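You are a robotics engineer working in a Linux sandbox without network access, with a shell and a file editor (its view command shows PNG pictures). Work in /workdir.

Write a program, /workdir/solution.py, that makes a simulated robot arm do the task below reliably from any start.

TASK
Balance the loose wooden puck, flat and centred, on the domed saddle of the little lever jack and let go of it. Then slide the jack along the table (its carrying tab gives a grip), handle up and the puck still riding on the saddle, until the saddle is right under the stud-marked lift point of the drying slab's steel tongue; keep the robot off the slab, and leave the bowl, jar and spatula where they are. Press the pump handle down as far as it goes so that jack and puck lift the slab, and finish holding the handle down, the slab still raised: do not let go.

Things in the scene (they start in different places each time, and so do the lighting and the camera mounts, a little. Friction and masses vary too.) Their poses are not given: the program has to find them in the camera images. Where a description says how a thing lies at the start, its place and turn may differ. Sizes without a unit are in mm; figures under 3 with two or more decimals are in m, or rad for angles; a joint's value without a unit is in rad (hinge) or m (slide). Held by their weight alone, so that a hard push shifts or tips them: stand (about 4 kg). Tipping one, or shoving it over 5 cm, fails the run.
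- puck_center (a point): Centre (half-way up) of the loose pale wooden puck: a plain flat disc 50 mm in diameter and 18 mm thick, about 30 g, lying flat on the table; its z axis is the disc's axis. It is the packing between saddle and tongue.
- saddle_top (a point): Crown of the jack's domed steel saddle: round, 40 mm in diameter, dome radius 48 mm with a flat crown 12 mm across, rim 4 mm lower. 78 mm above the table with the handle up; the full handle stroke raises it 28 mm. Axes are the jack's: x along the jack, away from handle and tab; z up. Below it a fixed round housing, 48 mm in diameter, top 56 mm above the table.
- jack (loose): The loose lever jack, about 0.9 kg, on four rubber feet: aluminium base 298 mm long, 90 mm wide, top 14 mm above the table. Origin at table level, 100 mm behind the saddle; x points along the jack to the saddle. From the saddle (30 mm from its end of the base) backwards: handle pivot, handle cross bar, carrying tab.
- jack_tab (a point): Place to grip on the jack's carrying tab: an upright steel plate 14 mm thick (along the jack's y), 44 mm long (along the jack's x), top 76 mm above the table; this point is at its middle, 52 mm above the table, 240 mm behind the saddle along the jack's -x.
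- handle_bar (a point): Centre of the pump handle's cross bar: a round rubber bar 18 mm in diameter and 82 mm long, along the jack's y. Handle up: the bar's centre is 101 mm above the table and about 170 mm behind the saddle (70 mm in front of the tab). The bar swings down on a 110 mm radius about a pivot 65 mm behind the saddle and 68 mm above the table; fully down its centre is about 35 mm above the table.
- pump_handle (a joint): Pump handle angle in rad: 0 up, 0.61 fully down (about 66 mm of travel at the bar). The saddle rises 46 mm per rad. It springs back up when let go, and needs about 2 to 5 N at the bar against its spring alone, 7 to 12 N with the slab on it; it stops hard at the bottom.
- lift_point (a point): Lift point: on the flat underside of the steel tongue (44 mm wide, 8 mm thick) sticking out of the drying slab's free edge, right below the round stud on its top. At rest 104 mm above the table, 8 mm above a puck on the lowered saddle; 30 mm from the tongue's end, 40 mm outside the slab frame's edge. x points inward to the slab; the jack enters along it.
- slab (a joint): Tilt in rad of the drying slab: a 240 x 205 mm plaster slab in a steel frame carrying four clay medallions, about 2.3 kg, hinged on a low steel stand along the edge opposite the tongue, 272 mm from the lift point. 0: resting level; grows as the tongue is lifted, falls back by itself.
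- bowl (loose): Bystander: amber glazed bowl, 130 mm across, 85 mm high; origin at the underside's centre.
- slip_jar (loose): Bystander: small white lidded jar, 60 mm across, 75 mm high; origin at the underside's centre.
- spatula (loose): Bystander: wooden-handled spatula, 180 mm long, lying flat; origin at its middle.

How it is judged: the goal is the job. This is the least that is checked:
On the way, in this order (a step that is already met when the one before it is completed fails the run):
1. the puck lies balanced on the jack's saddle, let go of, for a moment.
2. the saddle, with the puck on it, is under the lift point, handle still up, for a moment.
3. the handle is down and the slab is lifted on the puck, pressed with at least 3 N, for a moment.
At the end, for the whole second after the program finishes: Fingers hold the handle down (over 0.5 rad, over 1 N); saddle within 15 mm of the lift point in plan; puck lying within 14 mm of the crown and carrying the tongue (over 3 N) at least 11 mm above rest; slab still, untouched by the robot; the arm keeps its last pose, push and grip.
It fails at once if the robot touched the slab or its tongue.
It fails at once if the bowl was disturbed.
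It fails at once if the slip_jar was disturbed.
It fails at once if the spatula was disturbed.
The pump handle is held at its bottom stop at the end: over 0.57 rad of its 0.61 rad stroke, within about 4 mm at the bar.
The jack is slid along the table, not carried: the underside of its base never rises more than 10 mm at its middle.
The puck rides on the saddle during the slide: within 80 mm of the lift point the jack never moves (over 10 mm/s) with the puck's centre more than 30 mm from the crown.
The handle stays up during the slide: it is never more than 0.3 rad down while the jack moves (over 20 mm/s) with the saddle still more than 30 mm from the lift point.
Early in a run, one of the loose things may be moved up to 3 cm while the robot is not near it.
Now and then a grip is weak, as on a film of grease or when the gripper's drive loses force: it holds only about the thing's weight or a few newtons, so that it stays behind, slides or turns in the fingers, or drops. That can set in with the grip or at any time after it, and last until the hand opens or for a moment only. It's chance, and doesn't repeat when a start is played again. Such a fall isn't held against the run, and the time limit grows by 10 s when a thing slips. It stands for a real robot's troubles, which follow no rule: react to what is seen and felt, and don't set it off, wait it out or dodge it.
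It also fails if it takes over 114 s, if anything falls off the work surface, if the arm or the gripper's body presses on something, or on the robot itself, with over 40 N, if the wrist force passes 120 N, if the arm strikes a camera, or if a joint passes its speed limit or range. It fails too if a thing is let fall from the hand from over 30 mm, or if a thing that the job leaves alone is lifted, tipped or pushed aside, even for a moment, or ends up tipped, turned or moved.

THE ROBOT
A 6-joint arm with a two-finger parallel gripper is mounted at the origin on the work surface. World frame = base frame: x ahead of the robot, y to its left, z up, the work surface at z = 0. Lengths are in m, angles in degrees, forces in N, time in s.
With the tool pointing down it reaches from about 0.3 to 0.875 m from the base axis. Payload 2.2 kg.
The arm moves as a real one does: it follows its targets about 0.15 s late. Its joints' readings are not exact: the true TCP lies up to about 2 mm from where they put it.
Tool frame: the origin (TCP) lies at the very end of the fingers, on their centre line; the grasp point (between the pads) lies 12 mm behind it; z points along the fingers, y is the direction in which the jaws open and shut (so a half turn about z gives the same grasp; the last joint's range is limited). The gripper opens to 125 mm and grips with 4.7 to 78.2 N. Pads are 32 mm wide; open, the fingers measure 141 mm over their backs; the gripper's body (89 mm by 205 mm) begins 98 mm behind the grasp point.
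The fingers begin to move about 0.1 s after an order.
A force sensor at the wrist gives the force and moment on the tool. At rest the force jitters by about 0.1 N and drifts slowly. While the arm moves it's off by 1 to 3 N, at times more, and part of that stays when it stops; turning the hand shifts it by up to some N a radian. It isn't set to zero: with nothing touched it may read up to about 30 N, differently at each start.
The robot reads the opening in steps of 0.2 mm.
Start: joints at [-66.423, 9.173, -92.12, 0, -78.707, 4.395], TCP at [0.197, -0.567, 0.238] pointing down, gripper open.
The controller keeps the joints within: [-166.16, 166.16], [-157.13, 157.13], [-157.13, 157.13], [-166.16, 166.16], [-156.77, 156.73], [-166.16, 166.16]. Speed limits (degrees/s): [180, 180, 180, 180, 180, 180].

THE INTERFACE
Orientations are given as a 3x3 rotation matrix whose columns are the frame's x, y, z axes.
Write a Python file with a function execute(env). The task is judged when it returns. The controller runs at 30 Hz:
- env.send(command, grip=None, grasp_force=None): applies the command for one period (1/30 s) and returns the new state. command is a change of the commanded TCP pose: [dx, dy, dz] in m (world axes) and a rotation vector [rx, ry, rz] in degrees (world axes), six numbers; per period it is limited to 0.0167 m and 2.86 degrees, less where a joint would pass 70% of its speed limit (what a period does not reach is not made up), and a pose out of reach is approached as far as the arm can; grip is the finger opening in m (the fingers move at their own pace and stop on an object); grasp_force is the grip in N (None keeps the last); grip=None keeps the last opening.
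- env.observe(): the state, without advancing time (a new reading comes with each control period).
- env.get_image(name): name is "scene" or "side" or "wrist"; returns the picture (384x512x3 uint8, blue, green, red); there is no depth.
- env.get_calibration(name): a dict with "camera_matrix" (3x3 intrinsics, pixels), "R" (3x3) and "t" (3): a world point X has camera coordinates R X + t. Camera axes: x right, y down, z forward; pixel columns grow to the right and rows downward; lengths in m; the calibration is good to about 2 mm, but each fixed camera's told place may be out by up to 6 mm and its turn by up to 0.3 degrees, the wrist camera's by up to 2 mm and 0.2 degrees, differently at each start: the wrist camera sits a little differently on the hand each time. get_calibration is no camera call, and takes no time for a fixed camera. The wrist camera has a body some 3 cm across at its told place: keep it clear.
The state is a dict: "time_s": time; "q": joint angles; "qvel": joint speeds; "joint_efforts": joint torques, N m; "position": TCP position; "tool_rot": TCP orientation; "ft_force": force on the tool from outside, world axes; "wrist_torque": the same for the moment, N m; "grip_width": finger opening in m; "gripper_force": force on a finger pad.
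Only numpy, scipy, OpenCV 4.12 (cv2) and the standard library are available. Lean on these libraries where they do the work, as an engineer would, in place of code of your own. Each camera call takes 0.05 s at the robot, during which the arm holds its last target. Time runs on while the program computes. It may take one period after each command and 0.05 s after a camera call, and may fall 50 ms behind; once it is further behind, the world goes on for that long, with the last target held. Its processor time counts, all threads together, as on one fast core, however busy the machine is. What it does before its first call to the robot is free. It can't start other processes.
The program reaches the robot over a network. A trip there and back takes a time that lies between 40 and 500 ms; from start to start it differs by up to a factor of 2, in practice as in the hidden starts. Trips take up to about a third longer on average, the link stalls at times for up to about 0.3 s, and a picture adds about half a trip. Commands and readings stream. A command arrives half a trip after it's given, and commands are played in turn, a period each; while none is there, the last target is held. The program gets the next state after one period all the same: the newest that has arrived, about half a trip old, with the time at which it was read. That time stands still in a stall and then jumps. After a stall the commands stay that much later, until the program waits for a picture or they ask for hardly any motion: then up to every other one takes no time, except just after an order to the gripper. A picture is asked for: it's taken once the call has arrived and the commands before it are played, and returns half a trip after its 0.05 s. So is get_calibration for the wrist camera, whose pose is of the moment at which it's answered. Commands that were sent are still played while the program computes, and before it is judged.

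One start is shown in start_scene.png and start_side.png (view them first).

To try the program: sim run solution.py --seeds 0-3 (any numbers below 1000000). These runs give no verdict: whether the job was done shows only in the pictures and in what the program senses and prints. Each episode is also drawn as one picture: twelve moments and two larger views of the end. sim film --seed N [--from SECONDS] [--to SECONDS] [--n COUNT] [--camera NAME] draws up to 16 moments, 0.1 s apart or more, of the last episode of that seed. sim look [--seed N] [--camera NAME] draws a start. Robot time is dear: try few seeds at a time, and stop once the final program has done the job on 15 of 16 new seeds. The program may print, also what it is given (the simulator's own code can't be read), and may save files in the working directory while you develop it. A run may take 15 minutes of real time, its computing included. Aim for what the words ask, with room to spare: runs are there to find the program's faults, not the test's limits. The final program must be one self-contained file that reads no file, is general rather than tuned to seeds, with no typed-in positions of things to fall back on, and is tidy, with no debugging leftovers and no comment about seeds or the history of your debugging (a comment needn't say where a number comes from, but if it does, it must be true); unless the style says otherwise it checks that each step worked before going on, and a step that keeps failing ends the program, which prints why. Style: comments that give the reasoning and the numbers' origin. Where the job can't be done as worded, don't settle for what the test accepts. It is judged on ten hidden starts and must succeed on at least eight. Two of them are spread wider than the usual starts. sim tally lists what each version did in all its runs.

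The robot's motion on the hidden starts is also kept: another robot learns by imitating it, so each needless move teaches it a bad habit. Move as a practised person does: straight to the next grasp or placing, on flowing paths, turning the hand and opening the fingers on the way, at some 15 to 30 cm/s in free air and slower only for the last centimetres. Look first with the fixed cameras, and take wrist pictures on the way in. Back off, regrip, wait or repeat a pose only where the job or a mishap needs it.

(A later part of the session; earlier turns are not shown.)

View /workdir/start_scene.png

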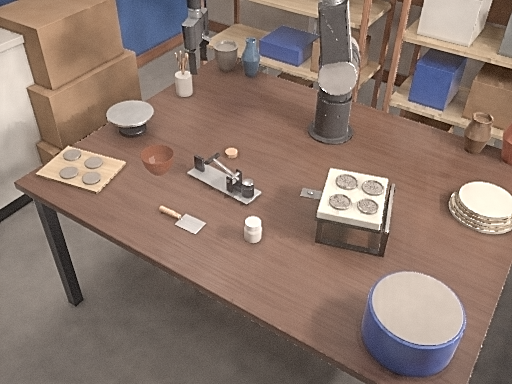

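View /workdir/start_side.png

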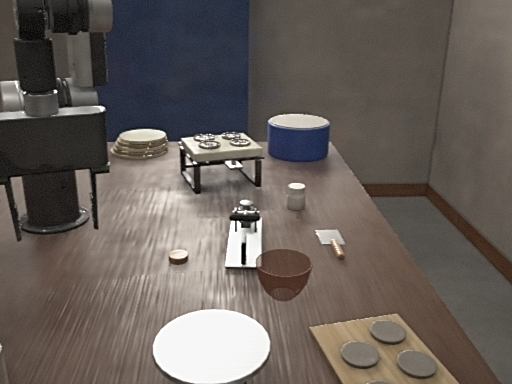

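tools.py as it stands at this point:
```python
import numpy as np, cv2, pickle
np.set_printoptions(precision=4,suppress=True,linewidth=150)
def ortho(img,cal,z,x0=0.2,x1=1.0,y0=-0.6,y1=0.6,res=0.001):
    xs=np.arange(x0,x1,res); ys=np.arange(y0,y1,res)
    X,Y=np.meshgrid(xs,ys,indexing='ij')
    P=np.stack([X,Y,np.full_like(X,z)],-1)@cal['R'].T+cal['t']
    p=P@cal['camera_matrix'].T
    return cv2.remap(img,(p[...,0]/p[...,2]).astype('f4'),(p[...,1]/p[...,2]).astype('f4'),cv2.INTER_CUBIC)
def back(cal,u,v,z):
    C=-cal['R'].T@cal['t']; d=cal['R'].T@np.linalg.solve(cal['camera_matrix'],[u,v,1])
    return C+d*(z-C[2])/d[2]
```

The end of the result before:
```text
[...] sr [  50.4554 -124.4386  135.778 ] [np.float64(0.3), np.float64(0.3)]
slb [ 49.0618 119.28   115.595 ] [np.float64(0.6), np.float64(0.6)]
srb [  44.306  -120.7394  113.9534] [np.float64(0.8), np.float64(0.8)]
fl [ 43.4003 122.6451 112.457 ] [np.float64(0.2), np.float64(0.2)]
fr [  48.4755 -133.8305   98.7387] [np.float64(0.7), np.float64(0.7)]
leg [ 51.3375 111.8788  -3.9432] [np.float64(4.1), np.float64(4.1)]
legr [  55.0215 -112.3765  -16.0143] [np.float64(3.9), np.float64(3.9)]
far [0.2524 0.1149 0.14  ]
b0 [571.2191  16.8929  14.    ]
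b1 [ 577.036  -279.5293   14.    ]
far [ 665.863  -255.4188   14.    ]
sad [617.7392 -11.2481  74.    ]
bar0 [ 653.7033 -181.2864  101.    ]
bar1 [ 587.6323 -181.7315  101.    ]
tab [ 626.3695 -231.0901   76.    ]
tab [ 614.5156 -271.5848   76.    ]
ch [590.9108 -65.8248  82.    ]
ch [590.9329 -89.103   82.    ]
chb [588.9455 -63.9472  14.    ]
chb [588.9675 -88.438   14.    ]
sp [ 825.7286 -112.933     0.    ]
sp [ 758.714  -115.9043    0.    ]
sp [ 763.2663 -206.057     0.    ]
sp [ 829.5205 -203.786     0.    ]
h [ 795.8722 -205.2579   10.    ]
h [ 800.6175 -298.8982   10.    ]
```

```bash
cd /workdir; cat > vision_part.py <<'E'
import cv2
import numpy as np
from scipy.interpolate import BSpline
from scipy.optimize import least_squares
from scipy.spatial.transform import Rotation

cv2.setNumThreads(1)  # the time of all threads is charged, so more of them gain nothing


class StepFailed(Exception):
    """A step did not work, and trying again did not or cannot help."""


# ---------------------------------------------------------------------------------------
# Shapes. A solid is the array of corners of a convex body, in m; a pose is (x, y, heading
# in rad) on the table. Sizes are the task's, unless marked as measured in wrist pictures.
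# ---------------------------------------------------------------------------------------

def box(xs, ys, zs):
    """Box between the given limits in mm."""
    return np.array([(x, y, z) for x in xs for y in ys for z in zs]) / 1000


def turned(*rings):
    """Round solid about z through the given (radius, height) rings in mm."""
    angles = np.linspace(0, 2 * np.pi, 32, endpoint=False)
    return np.array([(r * np.cos(a), r * np.sin(a), z) for r, z in rings for a in angles]) / 1000


def placed(points, pose):
    """Points given in a thing's own frame, in the world."""
    c, s = np.cos(pose[2]), np.sin(pose[2])
    return np.asarray(points) @ np.array([[c, s, 0], [-s, c, 0], [0, 0, 1]]) + [pose[0], pose[1], 0]


def wrap(angle):
    return (angle + np.pi) % (2 * np.pi) - np.pi


def relative(pose, frame):
    """A pose as seen from another: (ahead, to the left, turn)."""
    offset = placed([pose[0] - frame[0], pose[1] - frame[1], 0], (0, 0, -frame[2]))
    return np.array([offset[0], offset[1], wrap(pose[2] - frame[2])])


def compose(frame, local):
    """The inverse of relative()."""
    return np.array([*placed([local[0], local[1], 0], frame)[:2], frame[2] + local[2]])


# The jack, with its origin under the saddle.
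BASE_TOP = box((-268, 30), (-45, 45), (14,))
BASE = box((-268, 30), (-45, 45), (6, 14))
BAR = box((-179, -161), (-41, 41), (94, 108))
JACK_FITTINGS = [
    turned((24, 14), (24, 56), (20, 74), (6, 78)),  # housing and saddle
    box((-60, -20), (-13, 13), (14, 40)),           # link cover (measured)
    box((-77, -53), (-32, 32), (14, 82)),           # pivot cheeks (measured)
    np.vstack([box((-50,), (-6, 6), (58, 70)), box((-170,), (-6, 6), (95, 107))]),  # lever
    BAR,
    box((-262, -218), (-7, 7), (14, 76)),           # tab
]
JACK = [BASE] + JACK_FITTINGS

# The slab, with its origin under the lift point; the place of the plaster and the stand's
# outline are measured.
PLASTER = box((47, 252), (-120, 120), (116, 140))
STAND = box((40, 290), (-128, 128), (0, 140))
TONGUE = box((-30, 40), (-22, 22), (104, 112))

PUCK = turned((25, 0), (25, 18))
PUCK_TOP = turned((25, 18))
JAR = turned((30, 0), (30, 55), (26, 75))   # shoulder and lid measured
BOWL = turned((30, 0), (55, 40), (65, 85))  # foot and belly estimated from the pictures
SPATULA = [box((0, 90), (-34, 34), (0, 2)), box((-92, 0), (-10, 10), (0, 18))]  # measured


def finger_solids(width):
    """The two fingers in the tool frame."""
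    half = 500 * width
    return [box((-16, 16), (side * half, side * (half + 10)), (-110, 0)) for side in (-1, 1)]


# ---------------------------------------------------------------------------------------
# Vision: a template search finds a thing, a fit to its outline then places it exactly.
# ---------------------------------------------------------------------------------------

def ramp(values, low, high):
    return np.clip((values - low) / (high - low), 0, 1)


class View:
    """A picture with its calibration, the colour cues in it, and the parts to ignore."""

    def __init__(self, image, camera_matrix, rot, trans):
        self.matrix = camera_matrix @ np.column_stack([rot, trans])
        self.eye = -rot.T @ trans
        self.hidden = np.zeros(image.shape[:2], np.uint8)
        blue, green, red = cv2.split(cv2.GaussianBlur(image.astype(np.float32), (0, 0), 0.6))
        # The brown table fills most of every picture and keeps its blue/red ratio in the
        # shade, so colours are judged against it: 0 is table, 1 is neutral grey. The
        # lower part of a wrist picture shows the gripper and is left out.
        ratio = (blue + 8) / (red + 8)
        table = np.percentile(ratio[100:270:2, 60:450:2], 35)
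        self.grey = (ratio - table) / (1 - table)
        self.light = green
        self.table_light = np.median(green[100:270:2, 60:450:2])
        # Metal against table, linear in the pixel values so that blur shifts no edge.
        self.metal = blue - table * red
        # Pale wood is yellow; on the table green - blue is about a third of red - green.
        self.yellow = (green - blue) - 0.35 * (red - green)

    def project(self, points):
        pixels = points @ self.matrix[:, :3].T + self.matrix[:, 3]
        return pixels[..., :2] / pixels[..., 2:]

    def cover(self, solids, margin=2):
        """Mask of the pixels that world solids take up, grown by a margin in pixels."""
        mask = np.zeros_like(self.hidden)
        for solid in solids:
            cv2.fillConvexPoly(mask, cv2.convexHull(self.project(solid).round().astype(np.int32)), 1)
        return cv2.dilate(mask, np.ones((2 * margin + 1,) * 2, np.uint8))

    def hide(self, solids, pose):
        self.hidden |= self.cover([placed(solid, pose) for solid in solids])

    def search(self, cue, solids, centre, reach, headings=(0.0,), cell=0.004):
        """Best pose within `reach` of `centre`, and its score.

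        `cue` is 1 on the thing and 0 off it. It is redrawn as a map of the plane at the
        thing's mean height, where moving the thing just shifts its silhouette. The score is
        the mean cue inside the silhouette less that in a rim around it: 1 at best.
        """
        height = solids[0][:, 2].mean()
        centre = np.asarray(centre[:2])

        def silhouette(solid, heading):
            rays = placed(solid, (*centre, heading)) - self.eye
            spots = self.eye[:2] + rays[:, :2] * (height - self.eye[2]) / rays[:, 2:]
            return (spots - centre) / cell

        shapes = [[silhouette(solid, heading) for solid in solids] for heading in headings]
        rim = max(2, round(0.012 / cell))
        half = int(max(np.abs(part).max() for shape in shapes for part in shape)) + rim + 1
        steps = np.ceil(np.broadcast_to(reach, 2) / cell).astype(int)
        xs, ys = np.meshgrid(*(c + cell * np.arange(-n - half, n + half + 1)
                               for c, n in zip(centre, steps)))
        pixels = self.project(np.dstack([xs, ys, np.full_like(xs, height)])).astype(np.float32)
        evidence = np.where(self.hidden, 0, cue - 0.5).astype(np.float32)
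        plan = cv2.remap(evidence, pixels, None, cv2.INTER_LINEAR)

        best_score, best_pose = -np.inf, None
        for heading, shape in zip(headings, shapes):
            inside = np.zeros((2 * half + 1,) * 2, np.uint8)
            for part in shape:
                corners = cv2.convexHull((16 * (part + half)).astype(np.int32))
                cv2.fillConvexPoly(inside, corners, 1, shift=4)
            around = cv2.dilate(inside, np.ones((2 * rim + 1,) * 2, np.uint8)) - inside
            template = (inside / inside.sum() - around / around.sum()).astype(np.float32)
            _, score, _, at = cv2.minMaxLoc(cv2.matchTemplate(plan, template, cv2.TM_CCORR))
            if score > best_score:
                best_score, best_pose = score, np.array([*(centre + cell * (at - steps)), heading])
        return best_pose, best_score

    def fit(self, cue, corners_at, guess, min_step, blockers=(), spans=(6, 3, 2)):
        """Fit the outline of the solid corners_at(parameters) to where `cue` falls off.

        Each round looks `span` pixels to both sides of the outline for the steepest fall,
        of at least `min_step` per pixel. Returns the parameters and the share of the
        visible outline that lies within a pixel of such an edge.
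        """
        params = np.array(guess, float)
        unusable = self.hidden | self.cover(blockers)
        size = np.array(unusable.shape[::-1])
        for span in spans:
            corners = self.project(corners_at(params))
            first = cv2.convexHull(corners.astype(np.float32), returnPoints=False).ravel()
            second = np.roll(first, -1)
            # One sample per 1.5 pixels, each a fixed blend of two corners.
            lengths = np.linalg.norm(corners[second] - corners[first], axis=1)
            along = np.interp(np.arange(0.5, lengths.sum(), 1.5),
                              np.r_[0, lengths.cumsum()], np.arange(len(first) + 1))
            side = along.astype(int)
            a, b, blend = first[side], second[side], (along - side)[:, None]

            def outline(values):
                pixels = self.project(corners_at(values))
                return pixels[a] * (1 - blend) + pixels[b] * blend

            points = outline(params)
            normals = (corners[b] - corners[a])[:, ::-1] * [1, -1] / lengths[side, None]
            cols, rows = np.clip(points, 0, size - 1).astype(int).T
            visible = (unusable[rows, cols] == 0) & np.all((points > 3) & (points < size - 4), axis=1)

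            offsets = np.arange(-span - 0.5, span + 0.6, 0.25)
            probes = (points[:, None] + offsets[:, None] * normals[:, None]).astype(np.float32)
            profile = cv2.remap(cue, probes, None, cv2.INTER_CUBIC, borderMode=cv2.BORDER_REPLICATE)
            fall = profile[:, :-4] - profile[:, 4:]
            peak = fall.argmax(axis=1)
            found = visible & (fall.max(axis=1) > min_step) & (peak > 0) & (peak < fall.shape[1] - 1)
            if found.sum() < 10:
                return params, 0.0
            edges = points + offsets[peak + 2, None] * normals

            def misfit(values):
                return ((outline(values) - edges) * normals).sum(axis=1)[found]

            # The weak pull to the last values holds whatever the visible edges leave free.
            start = params
            params = least_squares(lambda v: np.r_[misfit(v), 20 * (v - start)], start, loss="cauchy",
                                   f_scale=span / 4, x_scale=0.01, max_nfev=8).x
        return params, (np.abs(misfit(params)) < 1).sum() / visible.sum()


def degrees_range(centre, spread, step):
    """Headings in rad, `spread` degrees to both sides of `centre` (rad)."""
    return centre + np.radians(np.arange(-spread, spread + step / 2, step))


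# The part of the table that is searched: the arm's reach ahead of its base.
AREA_CENTRE, AREA_REACH = (0.56, 0.0), (0.36, 0.62)


def search_table(view, name, cue, solids, spread=0, min_score=0.3):
    """Find a thing anywhere: a coarse pass, then a fine one with the parallax of that spot."""
    pose, _ = view.search(cue, solids, AREA_CENTRE, AREA_REACH, degrees_range(0, spread, 8), 0.008)
    pose, score = view.search(cue, solids, pose, 0.04, degrees_range(pose[2], min(spread, 8), 2), 0.003)
    DBG[name]=score
    if score < min_score:
        raise StepFailed(f"cannot see the {name} (best match {score:.2f})")
    return pose


def white_cue(view):
    return ramp(view.light / view.table_light, 1.15, 1.45) * ramp(view.grey, 0.15, 0.35)


def metal_cue(view):
    return ramp(view.grey, 0.2, 0.7)


def wood_cue(view):
    return ramp(view.yellow, 8, 20) * ramp(view.light / view.table_light, 0.9, 1.2)
DBG={}
E
cat > t1.py <<'E'
from vision_part import *
from tools import *
import glob,time
fs=sorted(glob.glob('data/s_*.pkl'))
def mk(im,c): return View(im,c['camera_matrix'],c['R'],c['t'])
def draw(v,im,solids,pose,col,S=3):
    for s in solids:
        p=cv2.convexHull(((v.project(placed(s,pose))+.5)*S*16-8).astype('i4')); cv2.polylines(im,[p],True,col,1,cv2.LINE_AA,4)
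if __name__=='__main__':
  out=[]
  for f in fs:
    d=pickle.load(open(f,'rb')); t0=time.process_time(); v=mk(*d['scene'])
    off=np.array([.1495,0,0])
    c=search_table(v,'slab',white_cue(v),[PLASTER-off],88,0)
    c,q1=v.fit(v.light,lambda p:placed(PLASTER-off,p),c,10,spans=(3,2))
    v.hide([STAND-off,(STAND-off)*[-1,1,1]],c)
    jar=search_table(v,'jar',white_cue(v),[JAR],0,0); v.hide([JAR],jar)
    jo=np.array([-.119,0,0])
    j=compose(search_table(v,'jack',metal_cue(v),[s-jo for s in JACK],176,0),-jo)
    if np.cos(c[2]-j[2])<0:c[2]+=np.pi
    slab=compose(c,-off)
    j2,q2=v.fit(v.metal,lambda p:placed(BASE,p),j,4,[placed(s,j) for s in JACK_FITTINGS+[]]+[placed(TONGUE,slab)],spans=(3,2))
    puck=search_table(v,'puck',wood_cue(v),[PUCK],0,0)
    v.hide(JACK,j2); v.hide([TONGUE],slab); v.hide([PUCK],puck)
    sp=search_table(v,'spat',np.maximum(wood_cue(v),metal_cue(v)),SPATULA,176,0)
    bowl=search_table(v,'bowl',ramp(-v.grey,0.05,0.25),[BOWL],0,0)
    print(f[7:14],round(time.process_time()-t0,2),{k:round(x,2) for k,x in DBG.items()},round(q1,2),round(q2,2),(relative(j2,slab)*[1000,1000,57.3]).round(),(j2*[1000,1000,57.3]).round(),(slab*[1000,1000,57.3]).round())
    im=cv2.resize(d['scene'][0],None,fx=2,fy=2,interpolation=cv2.INTER_CUBIC)
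    for s,p in [(JACK,j2),([PLASTER,TONGUE],slab),([JAR],jar),([PUCK],puck),(SPATULA,sp),([BOWL],bowl)]: draw(v,im,s,p,(0,255,0),2)
    out.append(im[240:540,220:820])
  cv2.imwrite('m.png',np.vstack([np.hstack(out[i:i+3]) for i in range(0,12,3)]))
  cv2.imwrite('m2.png',np.vstack([np.hstack(out[i:i+3]) for i in range(12,24,3)]))
E
OMP_NUM_THREADS=1 python3 t1.py
```

View /workdir/m.png

```text
2684945 0.34 {'slab': 0.85, 'jar': 0.79, 'jack': 0.52, 'puck': 0.45, 'spat': 0.63, 'bowl': 0.81} 0.99 0.88 [-58.  78.  31.] [471.  99. 107.] [561. 135.  75.]
2738727 0.31 {'slab': 0.83, 'jar': 0.68, 'jack': 0.74, 'puck': 0.44, 'spat': 0.66, 'bowl': 0.71} 0.99 0.9 [ -85. -186.  -13.] [686. -26.  60.] [534. 110.  73.]
2745552 0.3 {'slab': 0.86, 'jar': 0.81, 'jack': 0.67, 'puck': 0.38, 'spat': 0.6, 'bowl': 0.73} 1.0 1.0 [-71. -10.   5.] [584.  33.  86.] [586. 105.  81.]
2802939 0.32 {'slab': 0.78, 'jar': 0.36, 'jack': 0.62, 'puck': 0.42, 'spat': 0.65, 'bowl': 0.83} 1.0 0.82 [-65. 130.  15.] [478.  39. 101.] [613.  94.  86.]
2817980 0.34 {'slab': 0.85, 'jar': 0.9, 'jack': 0.82, 'puck': 0.68, 'spat': 0.76, 'bowl': 0.82} 1.0 0.9 [-147.  104.   -1.] [440.  36. 102.] [507. 203. 103.]
2882243 0.32 {'slab': 0.8, 'jar': 0.62, 'jack': 0.6, 'puck': 0.54, 'spat': 0.67, 'bowl': 0.78} 0.99 0.96 [-51.  22.  -7.] [577. 115.  90.] [592. 168.  97.]
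2887389 0.32 {'slab': 0.86, 'jar': 0.86, 'jack': 0.78, 'puck': 0.49, 'spat': 0.64, 'bowl': 0.56} 1.0 0.84 [-157. -104.    5.] [567. -14.  82.] [504. 163.  76.]
2891532 0.31 {'slab': 0.81, 'jar': 0.82, 'jack': 0.78, 'puck': 0.39, 'spat': 0.62, 'bowl': 0.66} 0.87 0.98 [-117.  -58.   12.] [602. -12.  91.] [567. 114.  79.]
2924789 0.35 {'slab': 0.85, 'jar': 0.82, 'jack': 0.8, 'puck': 0.42, 'spat': 0.65, 'bowl': 0.86} 1.0 0.92 [-154.  -66.   24.] [558.  18. 113.] [495. 173.  89.]
2929335 0.32 {'slab': 0.88, 'jar': 0.9, 'jack': 0.73, 'puck': 0.66, 'spat': 0.7, 'bowl': 0.81} 1.0 0.88 [ -39. -145.   24.] [546.  -0.  95.] [422.  84.  71.]
2933431 0.34 {'slab': 0.86, 'jar': 0.83, 'jack': 0.82, 'puck': 0.45, 'spat': 0.61, 'bowl': 0.76} 1.0 0.98 [-259. -113.  -18.] [601.  20.  75.] [475. 272.  93.]
2968628 0.34 {'slab': 0.86, 'jar': 0.81, 'jack': 0.78, 'puck': 0.37, 'spat': 0.61, 'bowl': 0.82} 1.0 0.91 [ -68. -137.  -12.] [680.   4.  69.] [554.  92.  82.]
2987321 0.31 {'slab': 0.76, 'jar': 0.77, 'jack': 0.73, 'puck': 0.53, 'spat': 0.68, 'bowl': 0.68} 0.68 0.85 [-327.  -52.    9.] [507. -84.  96.] [472. 245.  87.]
2993068 0.32 {'slab': 0.85, 'jar': 0.85, 'jack': 0.74, 'puck': 0.36, 'spat': 0.62, 'bowl': 0.82} 1.0 0.85 [-181.    4.   14.] [510. -28.  99.] [529. 152.  85.]
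2994256 0.33 {'slab': 0.86, 'jar': 0.88, 'jack': 0.78, 'puck': 0.43, 'spat': 0.58, 'bowl': 0.78} 1.0 0.81 [-256.   83.   -0.] [519.   8. 100.] [553. 275. 101.]
3025102 0.36 {'slab': 0.87, 'jar': 0.91, 'jack': 0.78, 'puck': 0.68, 'spat': 0.65, 'bowl': 0.74} 1.0 0.88 [-282.  -24.  -21.] [647.  26.  85.] [545. 290. 106.]
3025816 0.36 {'slab': 0.81, 'jar': 0.75, 'jack': 0.78, 'puck': 0.4, 'spat': 0.67, 'bowl': 0.78} 0.99 0.97 [-204.  -23.  -17.] [543. -34.  80.] [496. 166.  97.]
3058762 0.36 {'slab': 0.84, 'jar': 0.75, 'jack': 0.8, 'puck': 0.6, 'spat': 0.67, 'bowl': 0.81} 1.0 0.94 [-107.  -94.  -17.] [613.  74.  75.] [516. 179.  91.]
3075824 0.34 {'slab': 0.9, 'jar': 0.77, 'jack': 0.79, 'puck': 0.59, 'spat': 0.66, 'bowl': 0.84} 1.0 0.84 [-123. -131.  -10.] [690.  65.  81.] [557. 187.  91.]
3089604 0.34 {'slab': 0.81, 'jar': 0.59, 'jack': 0.76, 'puck': 0.42, 'spat': 0.65, 'bowl': 0.86} 0.99 0.95 [ -40. -143.   -3.] [603.  41.  88.] [460.  79.  91.]
3096274 0.36 {'slab': 0.85, 'jar': 0.9, 'jack': 0.75, 'puck': 0.61, 'spat': 0.66, 'bowl': 0.81} 1.0 0.83 [-168.  120.   -4.] [518.  51. 105.] [579. 248. 108.]
3139716 0.32 {'slab': 0.89, 'jar': 0.79, 'jack': 0.77, 'puck': 0.67, 'spat': 0.68, 'bowl': 0.73} 1.0 0.94 [-304.  -81.  -20.] [665. -67.  83.] [520. 212. 102.]
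3266474 0.32 {'slab': 0.88, 'jar': 0.91, 'jack': 0.8, 'puck': 0.45, 'spat': 0.71, 'bowl': 0.83} 1.0 0.99 [-155. -170.   14.] [617.  93.  99.] [459. 261.  86.]
3275215 0.36 {'slab': 0.81, 'jar': 0.91, 'jack': 0.83, 'puck': 0.6, 'spat': 0.68, 'bowl': 0.66} 0.99 1.0 [-225.  -21.  -25.] [566. -92.  66.] [541. 133.  91.]
```

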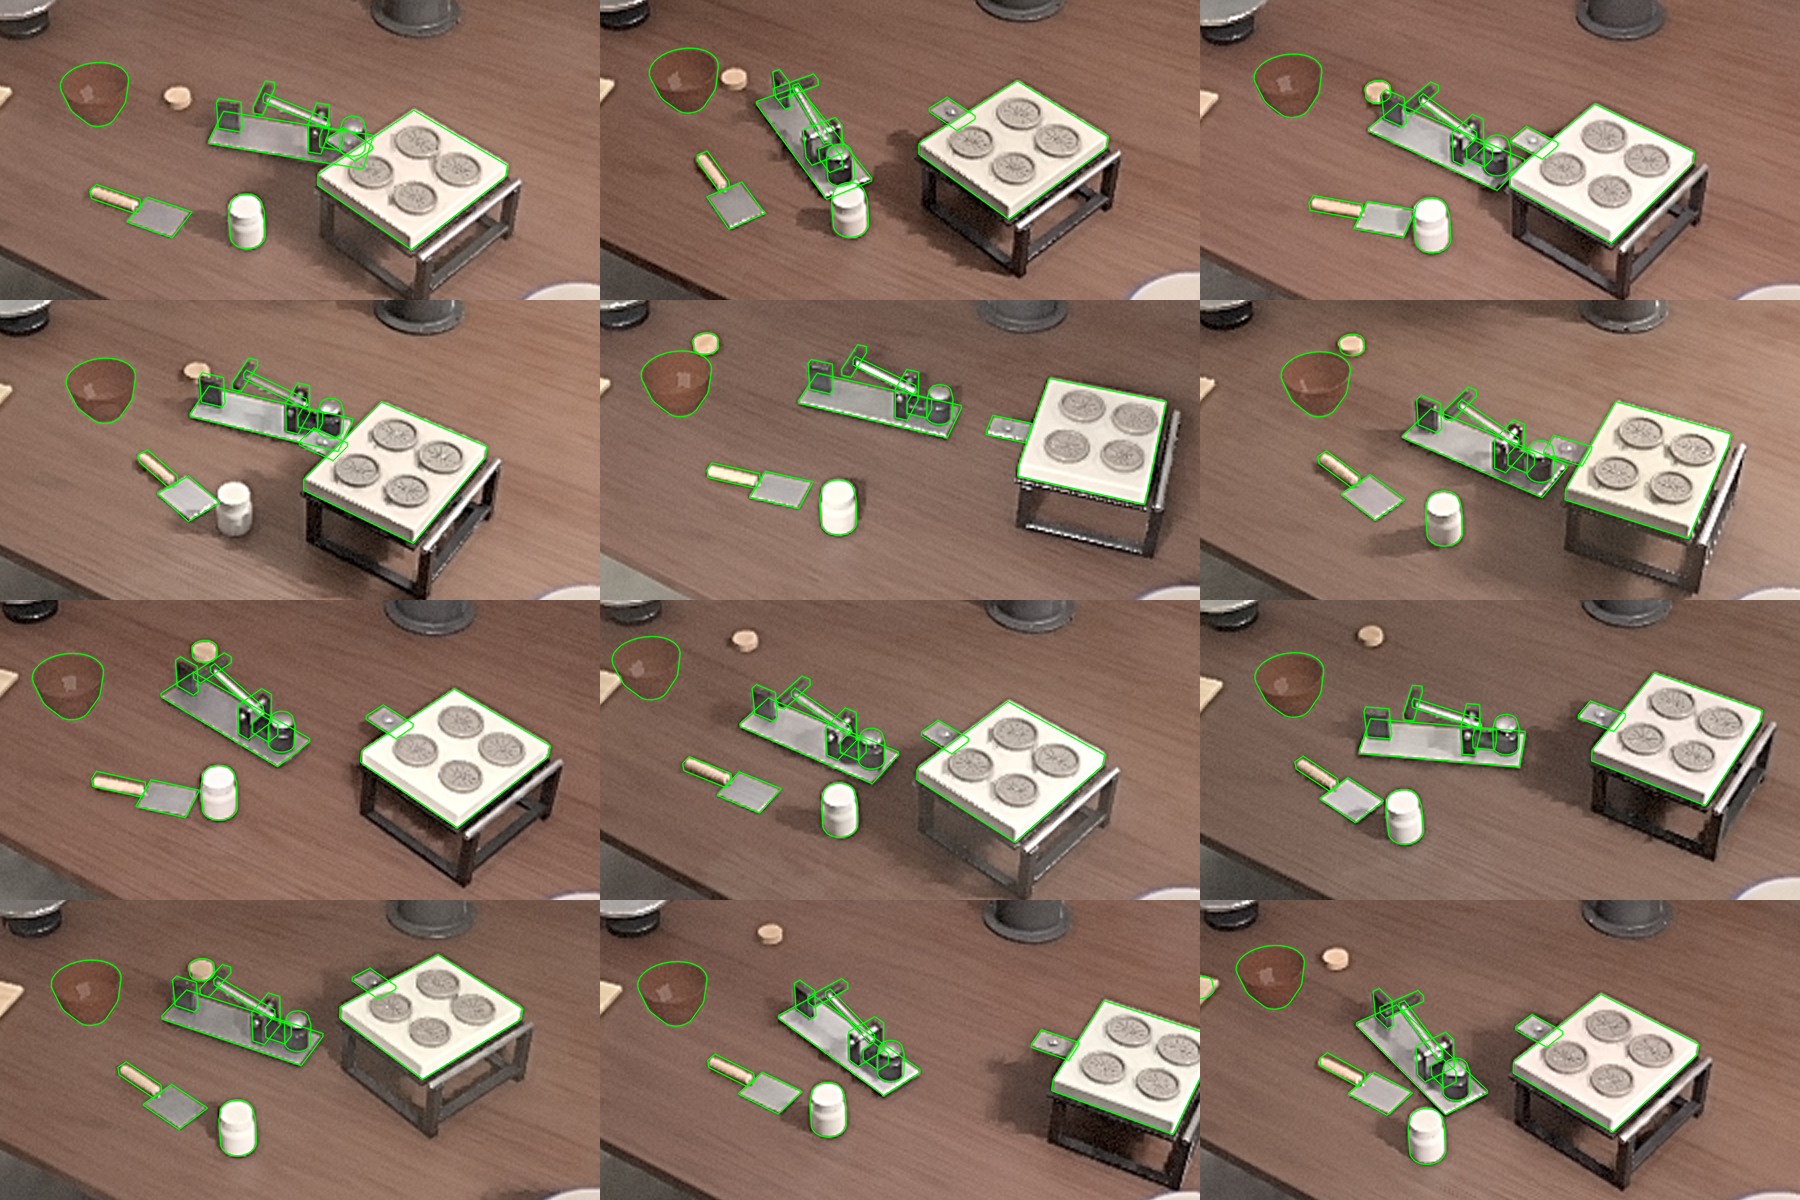

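```bash
cd /workdir; mkdir -p looks; time (for s in $(seq 100 259); do p=$(sim look --seed $s | awk '{print $2}'); mv $p looks/$s.png; done); cat > t2.py <<'E'
from t1 import *
rows=[]
for f in fs[::3]:
    d=pickle.load(open(f,'rb')); r=[]
    for cam,sl in (('scene',np.s_[110:260,110:310]),('side',np.s_[170:320,130:330])):
        v=mk(*d[cam]); g=lambda x:cv2.cvtColor(np.clip(x[sl],0,255).astype('u1'),cv2.COLOR_GRAY2BGR)
        r+=[d[cam][0][sl],g(v.yellow*8),g(v.light/v.table_light*128),g(v.grey*128+64)]
    rows.append(np.hstack(r))
cv2.imwrite('m.png',np.vstack(rows))
E
python3 t2.py
```

View /workdir/m.png

```text

real	9m40.384s
user	0m11.730s
sys	0m3.030s
```

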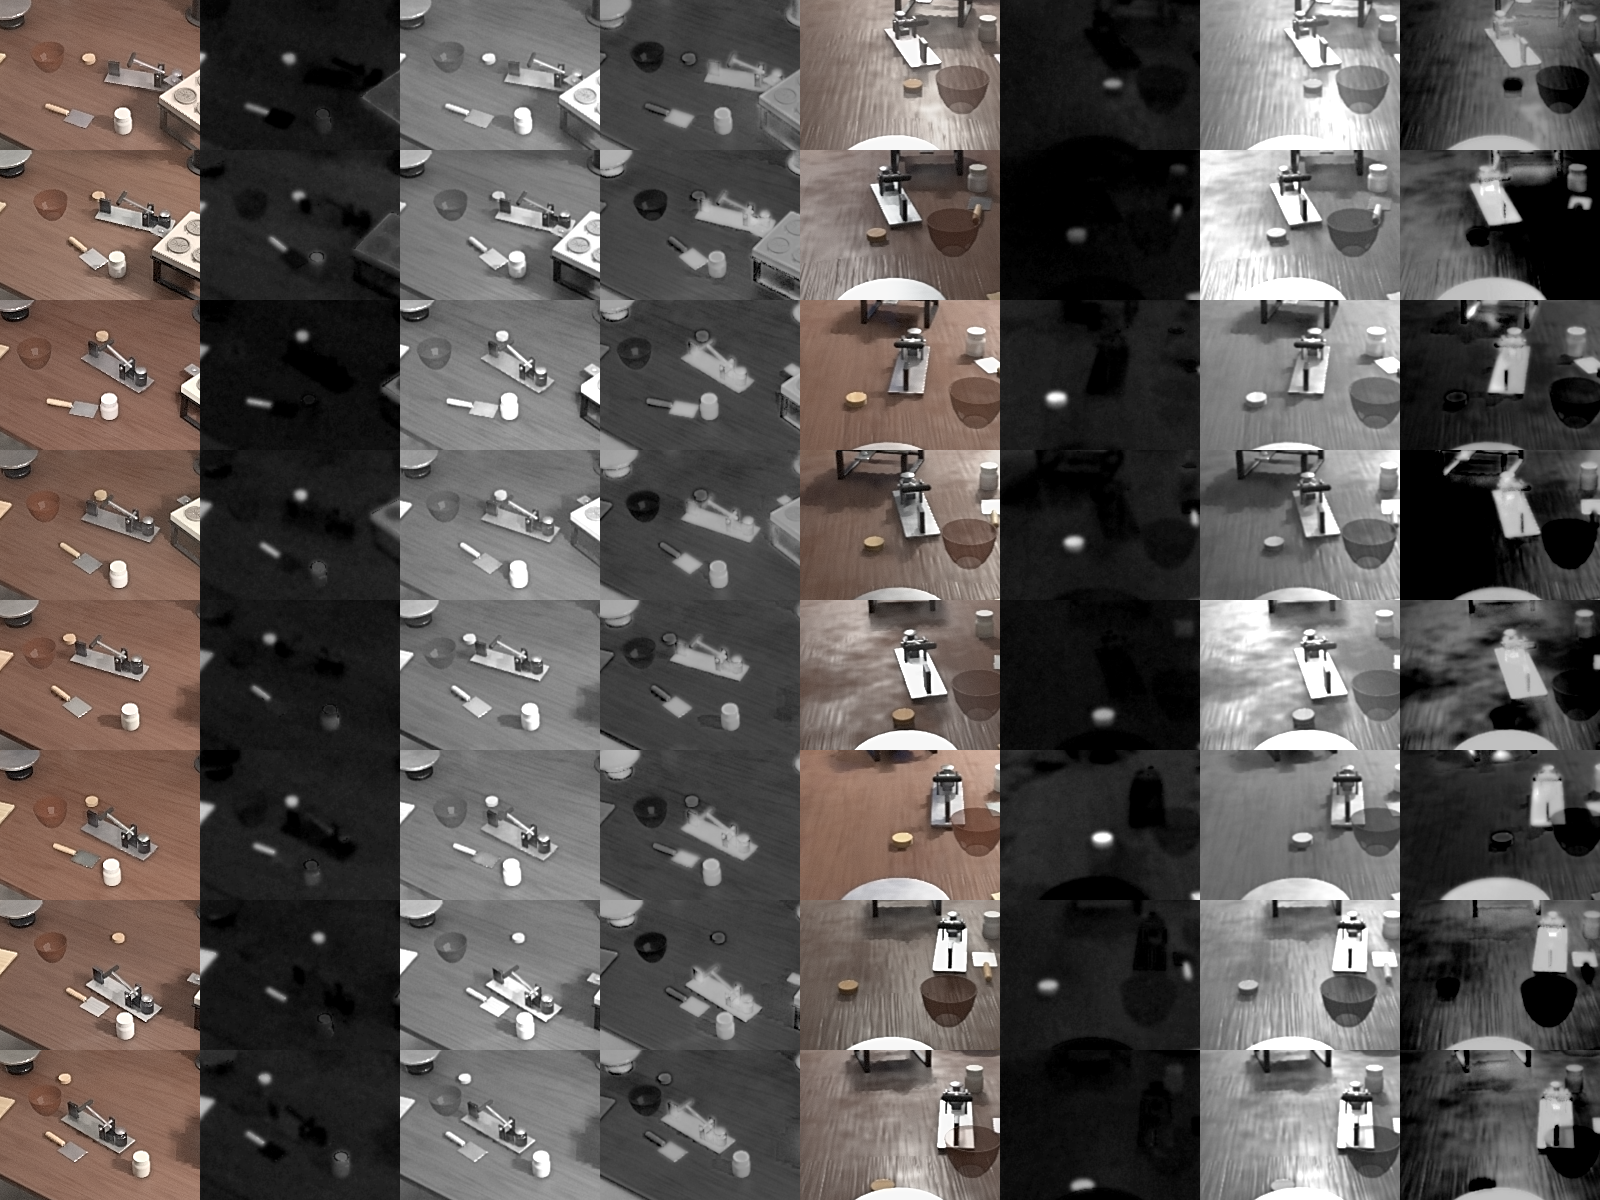

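```bash
cd /workdir; python3 - <<'E'
s=open('vision_part.py').read()
s=s.replace("""        self.yellow = (green - blue) - 0.35 * (red - green)
""","""        self.yellow = (green - blue) - 0.35 * (red - green)
        self.yellow -= np.median(self.yellow[100:270:2, 60:450:2])
""")
s=s.replace("""            _, score, _, at = cv2.minMaxLoc(cv2.matchTemplate(plan, template, cv2.TM_CCORR))
""","""            scores = cv2.matchTemplate(plan, template, cv2.TM_CCORR)
            _, score, _, at = cv2.minMaxLoc(scores, in_reach)
""")
s=s.replace("""
        best_score, best_pose = -np.inf, None
""","""        # The props farther out than the arm's 0.875 m are none of the job's things.
        in_reach = (np.hypot(xs, ys)[half:-half, half:-half] < 0.92).astype(np.uint8)

        best_score, best_pose = -np.inf, None
""")
s=s[:s.index("def white_cue")]+'''def white_cue(view, least_light):
    return ramp(view.light / view.table_light, least_light, least_light + 0.3) * ramp(view.grey, 0.15, 0.35)


def metal_cue(view):
    return ramp(view.grey, 0.2, 0.7)


def wood_cue(view):
    return ramp(view.yellow, 3, 10) * ramp(view.light / view.table_light, 0.6, 0.9)
DBG={}
'''
open('vision_part.py','w').write(s)
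s=open('t1.py').read()
s=s.replace("white_cue(v),[PLA","white_cue(v,1.15),[PLA")
s=s.replace("    jar=search_table(v,'jar',white_cue(v),[JAR],0,0); v.hide([JAR],jar)\n","")
s=s.replace("    puck=search_table(v,'puck',wood_cue(v),[PUCK],0,0)\n","").replace("; v.hide([PUCK],puck)","")
s=s.replace("    bowl=","    v.hide(SPATULA,sp); jar=search_table(v,'jar',white_cue(v,0.7),[JAR],0,0); v.hide([JAR],jar)\n    puck=search_table(v,'puck',wood_cue(v),[PUCK],0,0)\n    bowl=")
s=s.replace("for f in fs:\n    d=pickle.load(open(f,'rb'));","""D=[pickle.load(open(f,'rb')) for f in fs]
  cs=[d['scene'][1] for d in D]; Rm=Rotation.from_matrix([c['R'] for c in cs]).mean().as_matrix(); C=np.mean([-c['R'].T@c['t'] for c in cs],0)
  mc=dict(camera_matrix=np.mean([c['camera_matrix'] for c in cs],0),R=Rm,t=-Rm@C); res=[]
  for f,d in list(zip([f[7:14] for f in fs],D))+[(f[6:9],{'scene':(cv2.imread(f),mc)}) for f in sorted(glob.glob('looks/*'))]:
   """)
s=s.replace("    print(f[7:14]","    res.append((f,dict(DBG),q1,q2,j2,slab,jar,puck,sp,bowl))\n    if 0:print(f[7:14]")
s=s[:s.index("  cv2.imwrite('m.png'")]+"  pickle.dump((res,out),open('res.pkl','wb'))\n"
open('t1.py','w').write(s)
E
OMP_NUM_THREADS=1 python3 t1.py; cat > t3.py <<'E'
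from t1 import *
res,out=pickle.load(open('res.pkl','rb'))
bad=[]
for k in res[0][1]:
    a=np.array([r[1][k] for r in res]); o=a.argsort()[:3]; print(k,np.percentile(a,[0,2,10,50]),[res[i][0] for i in o]); bad+=list(o[:2])
for q in (2,3):
    a=np.array([r[q] for r in res]); print(np.percentile(a,[0,2,10,50])); bad+=list(a.argsort()[:2])
S=np.array([1000,1000,57.3])
for n,i in (('jack',4),('slab',5),('jar',6),('puck',7),('sp',8),('bowl',9)):
    a=np.array([r[i] for r in res])*S; print(n,a.min(0).round(),a.max(0).round())
rel=np.array([relative(r[4],r[5]) for r in res])*S
d=np.hypot(np.maximum(-30-rel[:,0],0),np.maximum(abs(rel[:,1])-22,0))
for i in d.argsort()[:14]: print(res[i][0],rel[i].round(),d[i].round())
bad+=list(d.argsort()[:2])
for i in (-abs(rel[:,2])).argsort()[:4]: print(res[i][0],rel[i].round())
for i in (-rel[:,0]).argsort()[:4]: print(res[i][0],rel[i].round())
pb=np.array([np.hypot(*(r[7]-r[9])[:2]) for r in res]); print('puck-bowl',np.sort(pb)[:5],[res[i][0] for i in pb.argsort()[:5]])
pj=np.array([relative(r[7],r[4]) for r in res])*1000; dj=np.hypot(np.maximum(-268-pj[:,0],0),np.maximum(abs(pj[:,1])-45,0)); print('puck-jack',[(res[i][0],pj[i,:2].round()) for i in dj.argsort()[:5]])
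cv2.imwrite('m.png',np.vstack([np.hstack([out[j] for j in bad[i:i+3]]) for i in range(0,18,3)]))
E
python3 t3.py
```

View /workdir/m.png

```text
slab [0.6083 0.6554 0.7525 0.8436] ['227', '165', '244']
jack [0.486  0.5247 0.647  0.7448] ['131', '254', '157']
spat [0.5723 0.6411 0.7052 0.7647] ['161', '227', '176']
jar [0.3383 0.5375 0.6897 0.8949] ['119', '223', '227']
puck [0.3062 0.4235 0.5512 0.7718] ['134', '181', '158']
bowl [0.5065 0.5644 0.6745 0.7722] ['161', '172', '233']
[0.4259 0.5281 0.696  0.9799]
[0.7167 0.75   0.8141 0.896 ]
jack [ 417. -284. -103.] [711. 152. 125.]
slab [312.  32.  -7.] [711. 394. 257.]
jar [ 694. -247.    0.] [909. 173.   0.]
puck [ 328. -605.    0.] [ 760. -221.    0.]
sp [ 653. -299. -144.] [843.  32. 110.]
bowl [ 560. -508.    0.] [ 757. -314.    0.]
254 [-41.  37.  39.] 19.0
249 [-46. -35.  26.] 21.0
2882243 [-51.  22.  -7.] 21.0
153 [-51.  29. -11.] 22.0
127 [-53.  -6.  10.] 23.0
225 [-44. -41.   1.] 24.0
233 [-58. -17.   3.] 28.0
214 [-24. -51. -25.] 29.0
194 [-64.  -7. -12.] 34.0
149 [-64. -23.  -6.] 34.0
2745552 [-71. -10.   5.] 41.0
215 [-76. -10.  -7.] 46.0
245 [-66. -51.  -1.] 46.0
163 [-77.   2. -11.] 47.0
129 [  66. -295.   85.]
235 [ 349. -286.   82.]
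165 [ 267. -330.   81.]
231 [122. 355. -81.]
102 [602. 261.  -0.]
235 [ 349. -286.   82.]
165 [ 267. -330.   81.]
161 [ 242. -411.   75.]
puck-bowl [0.1014 0.1029 0.1042 0.1068 0.1069] ['208', '2738727', '139', '203', '239']
puck-jack [('123', array([-121., -103.])), ('139', array([-327.,    4.])), ('221', array([-328.,   -8.])), ('225', array([-330.,  -48.])), ('217', array([-322.,   76.]))]
```

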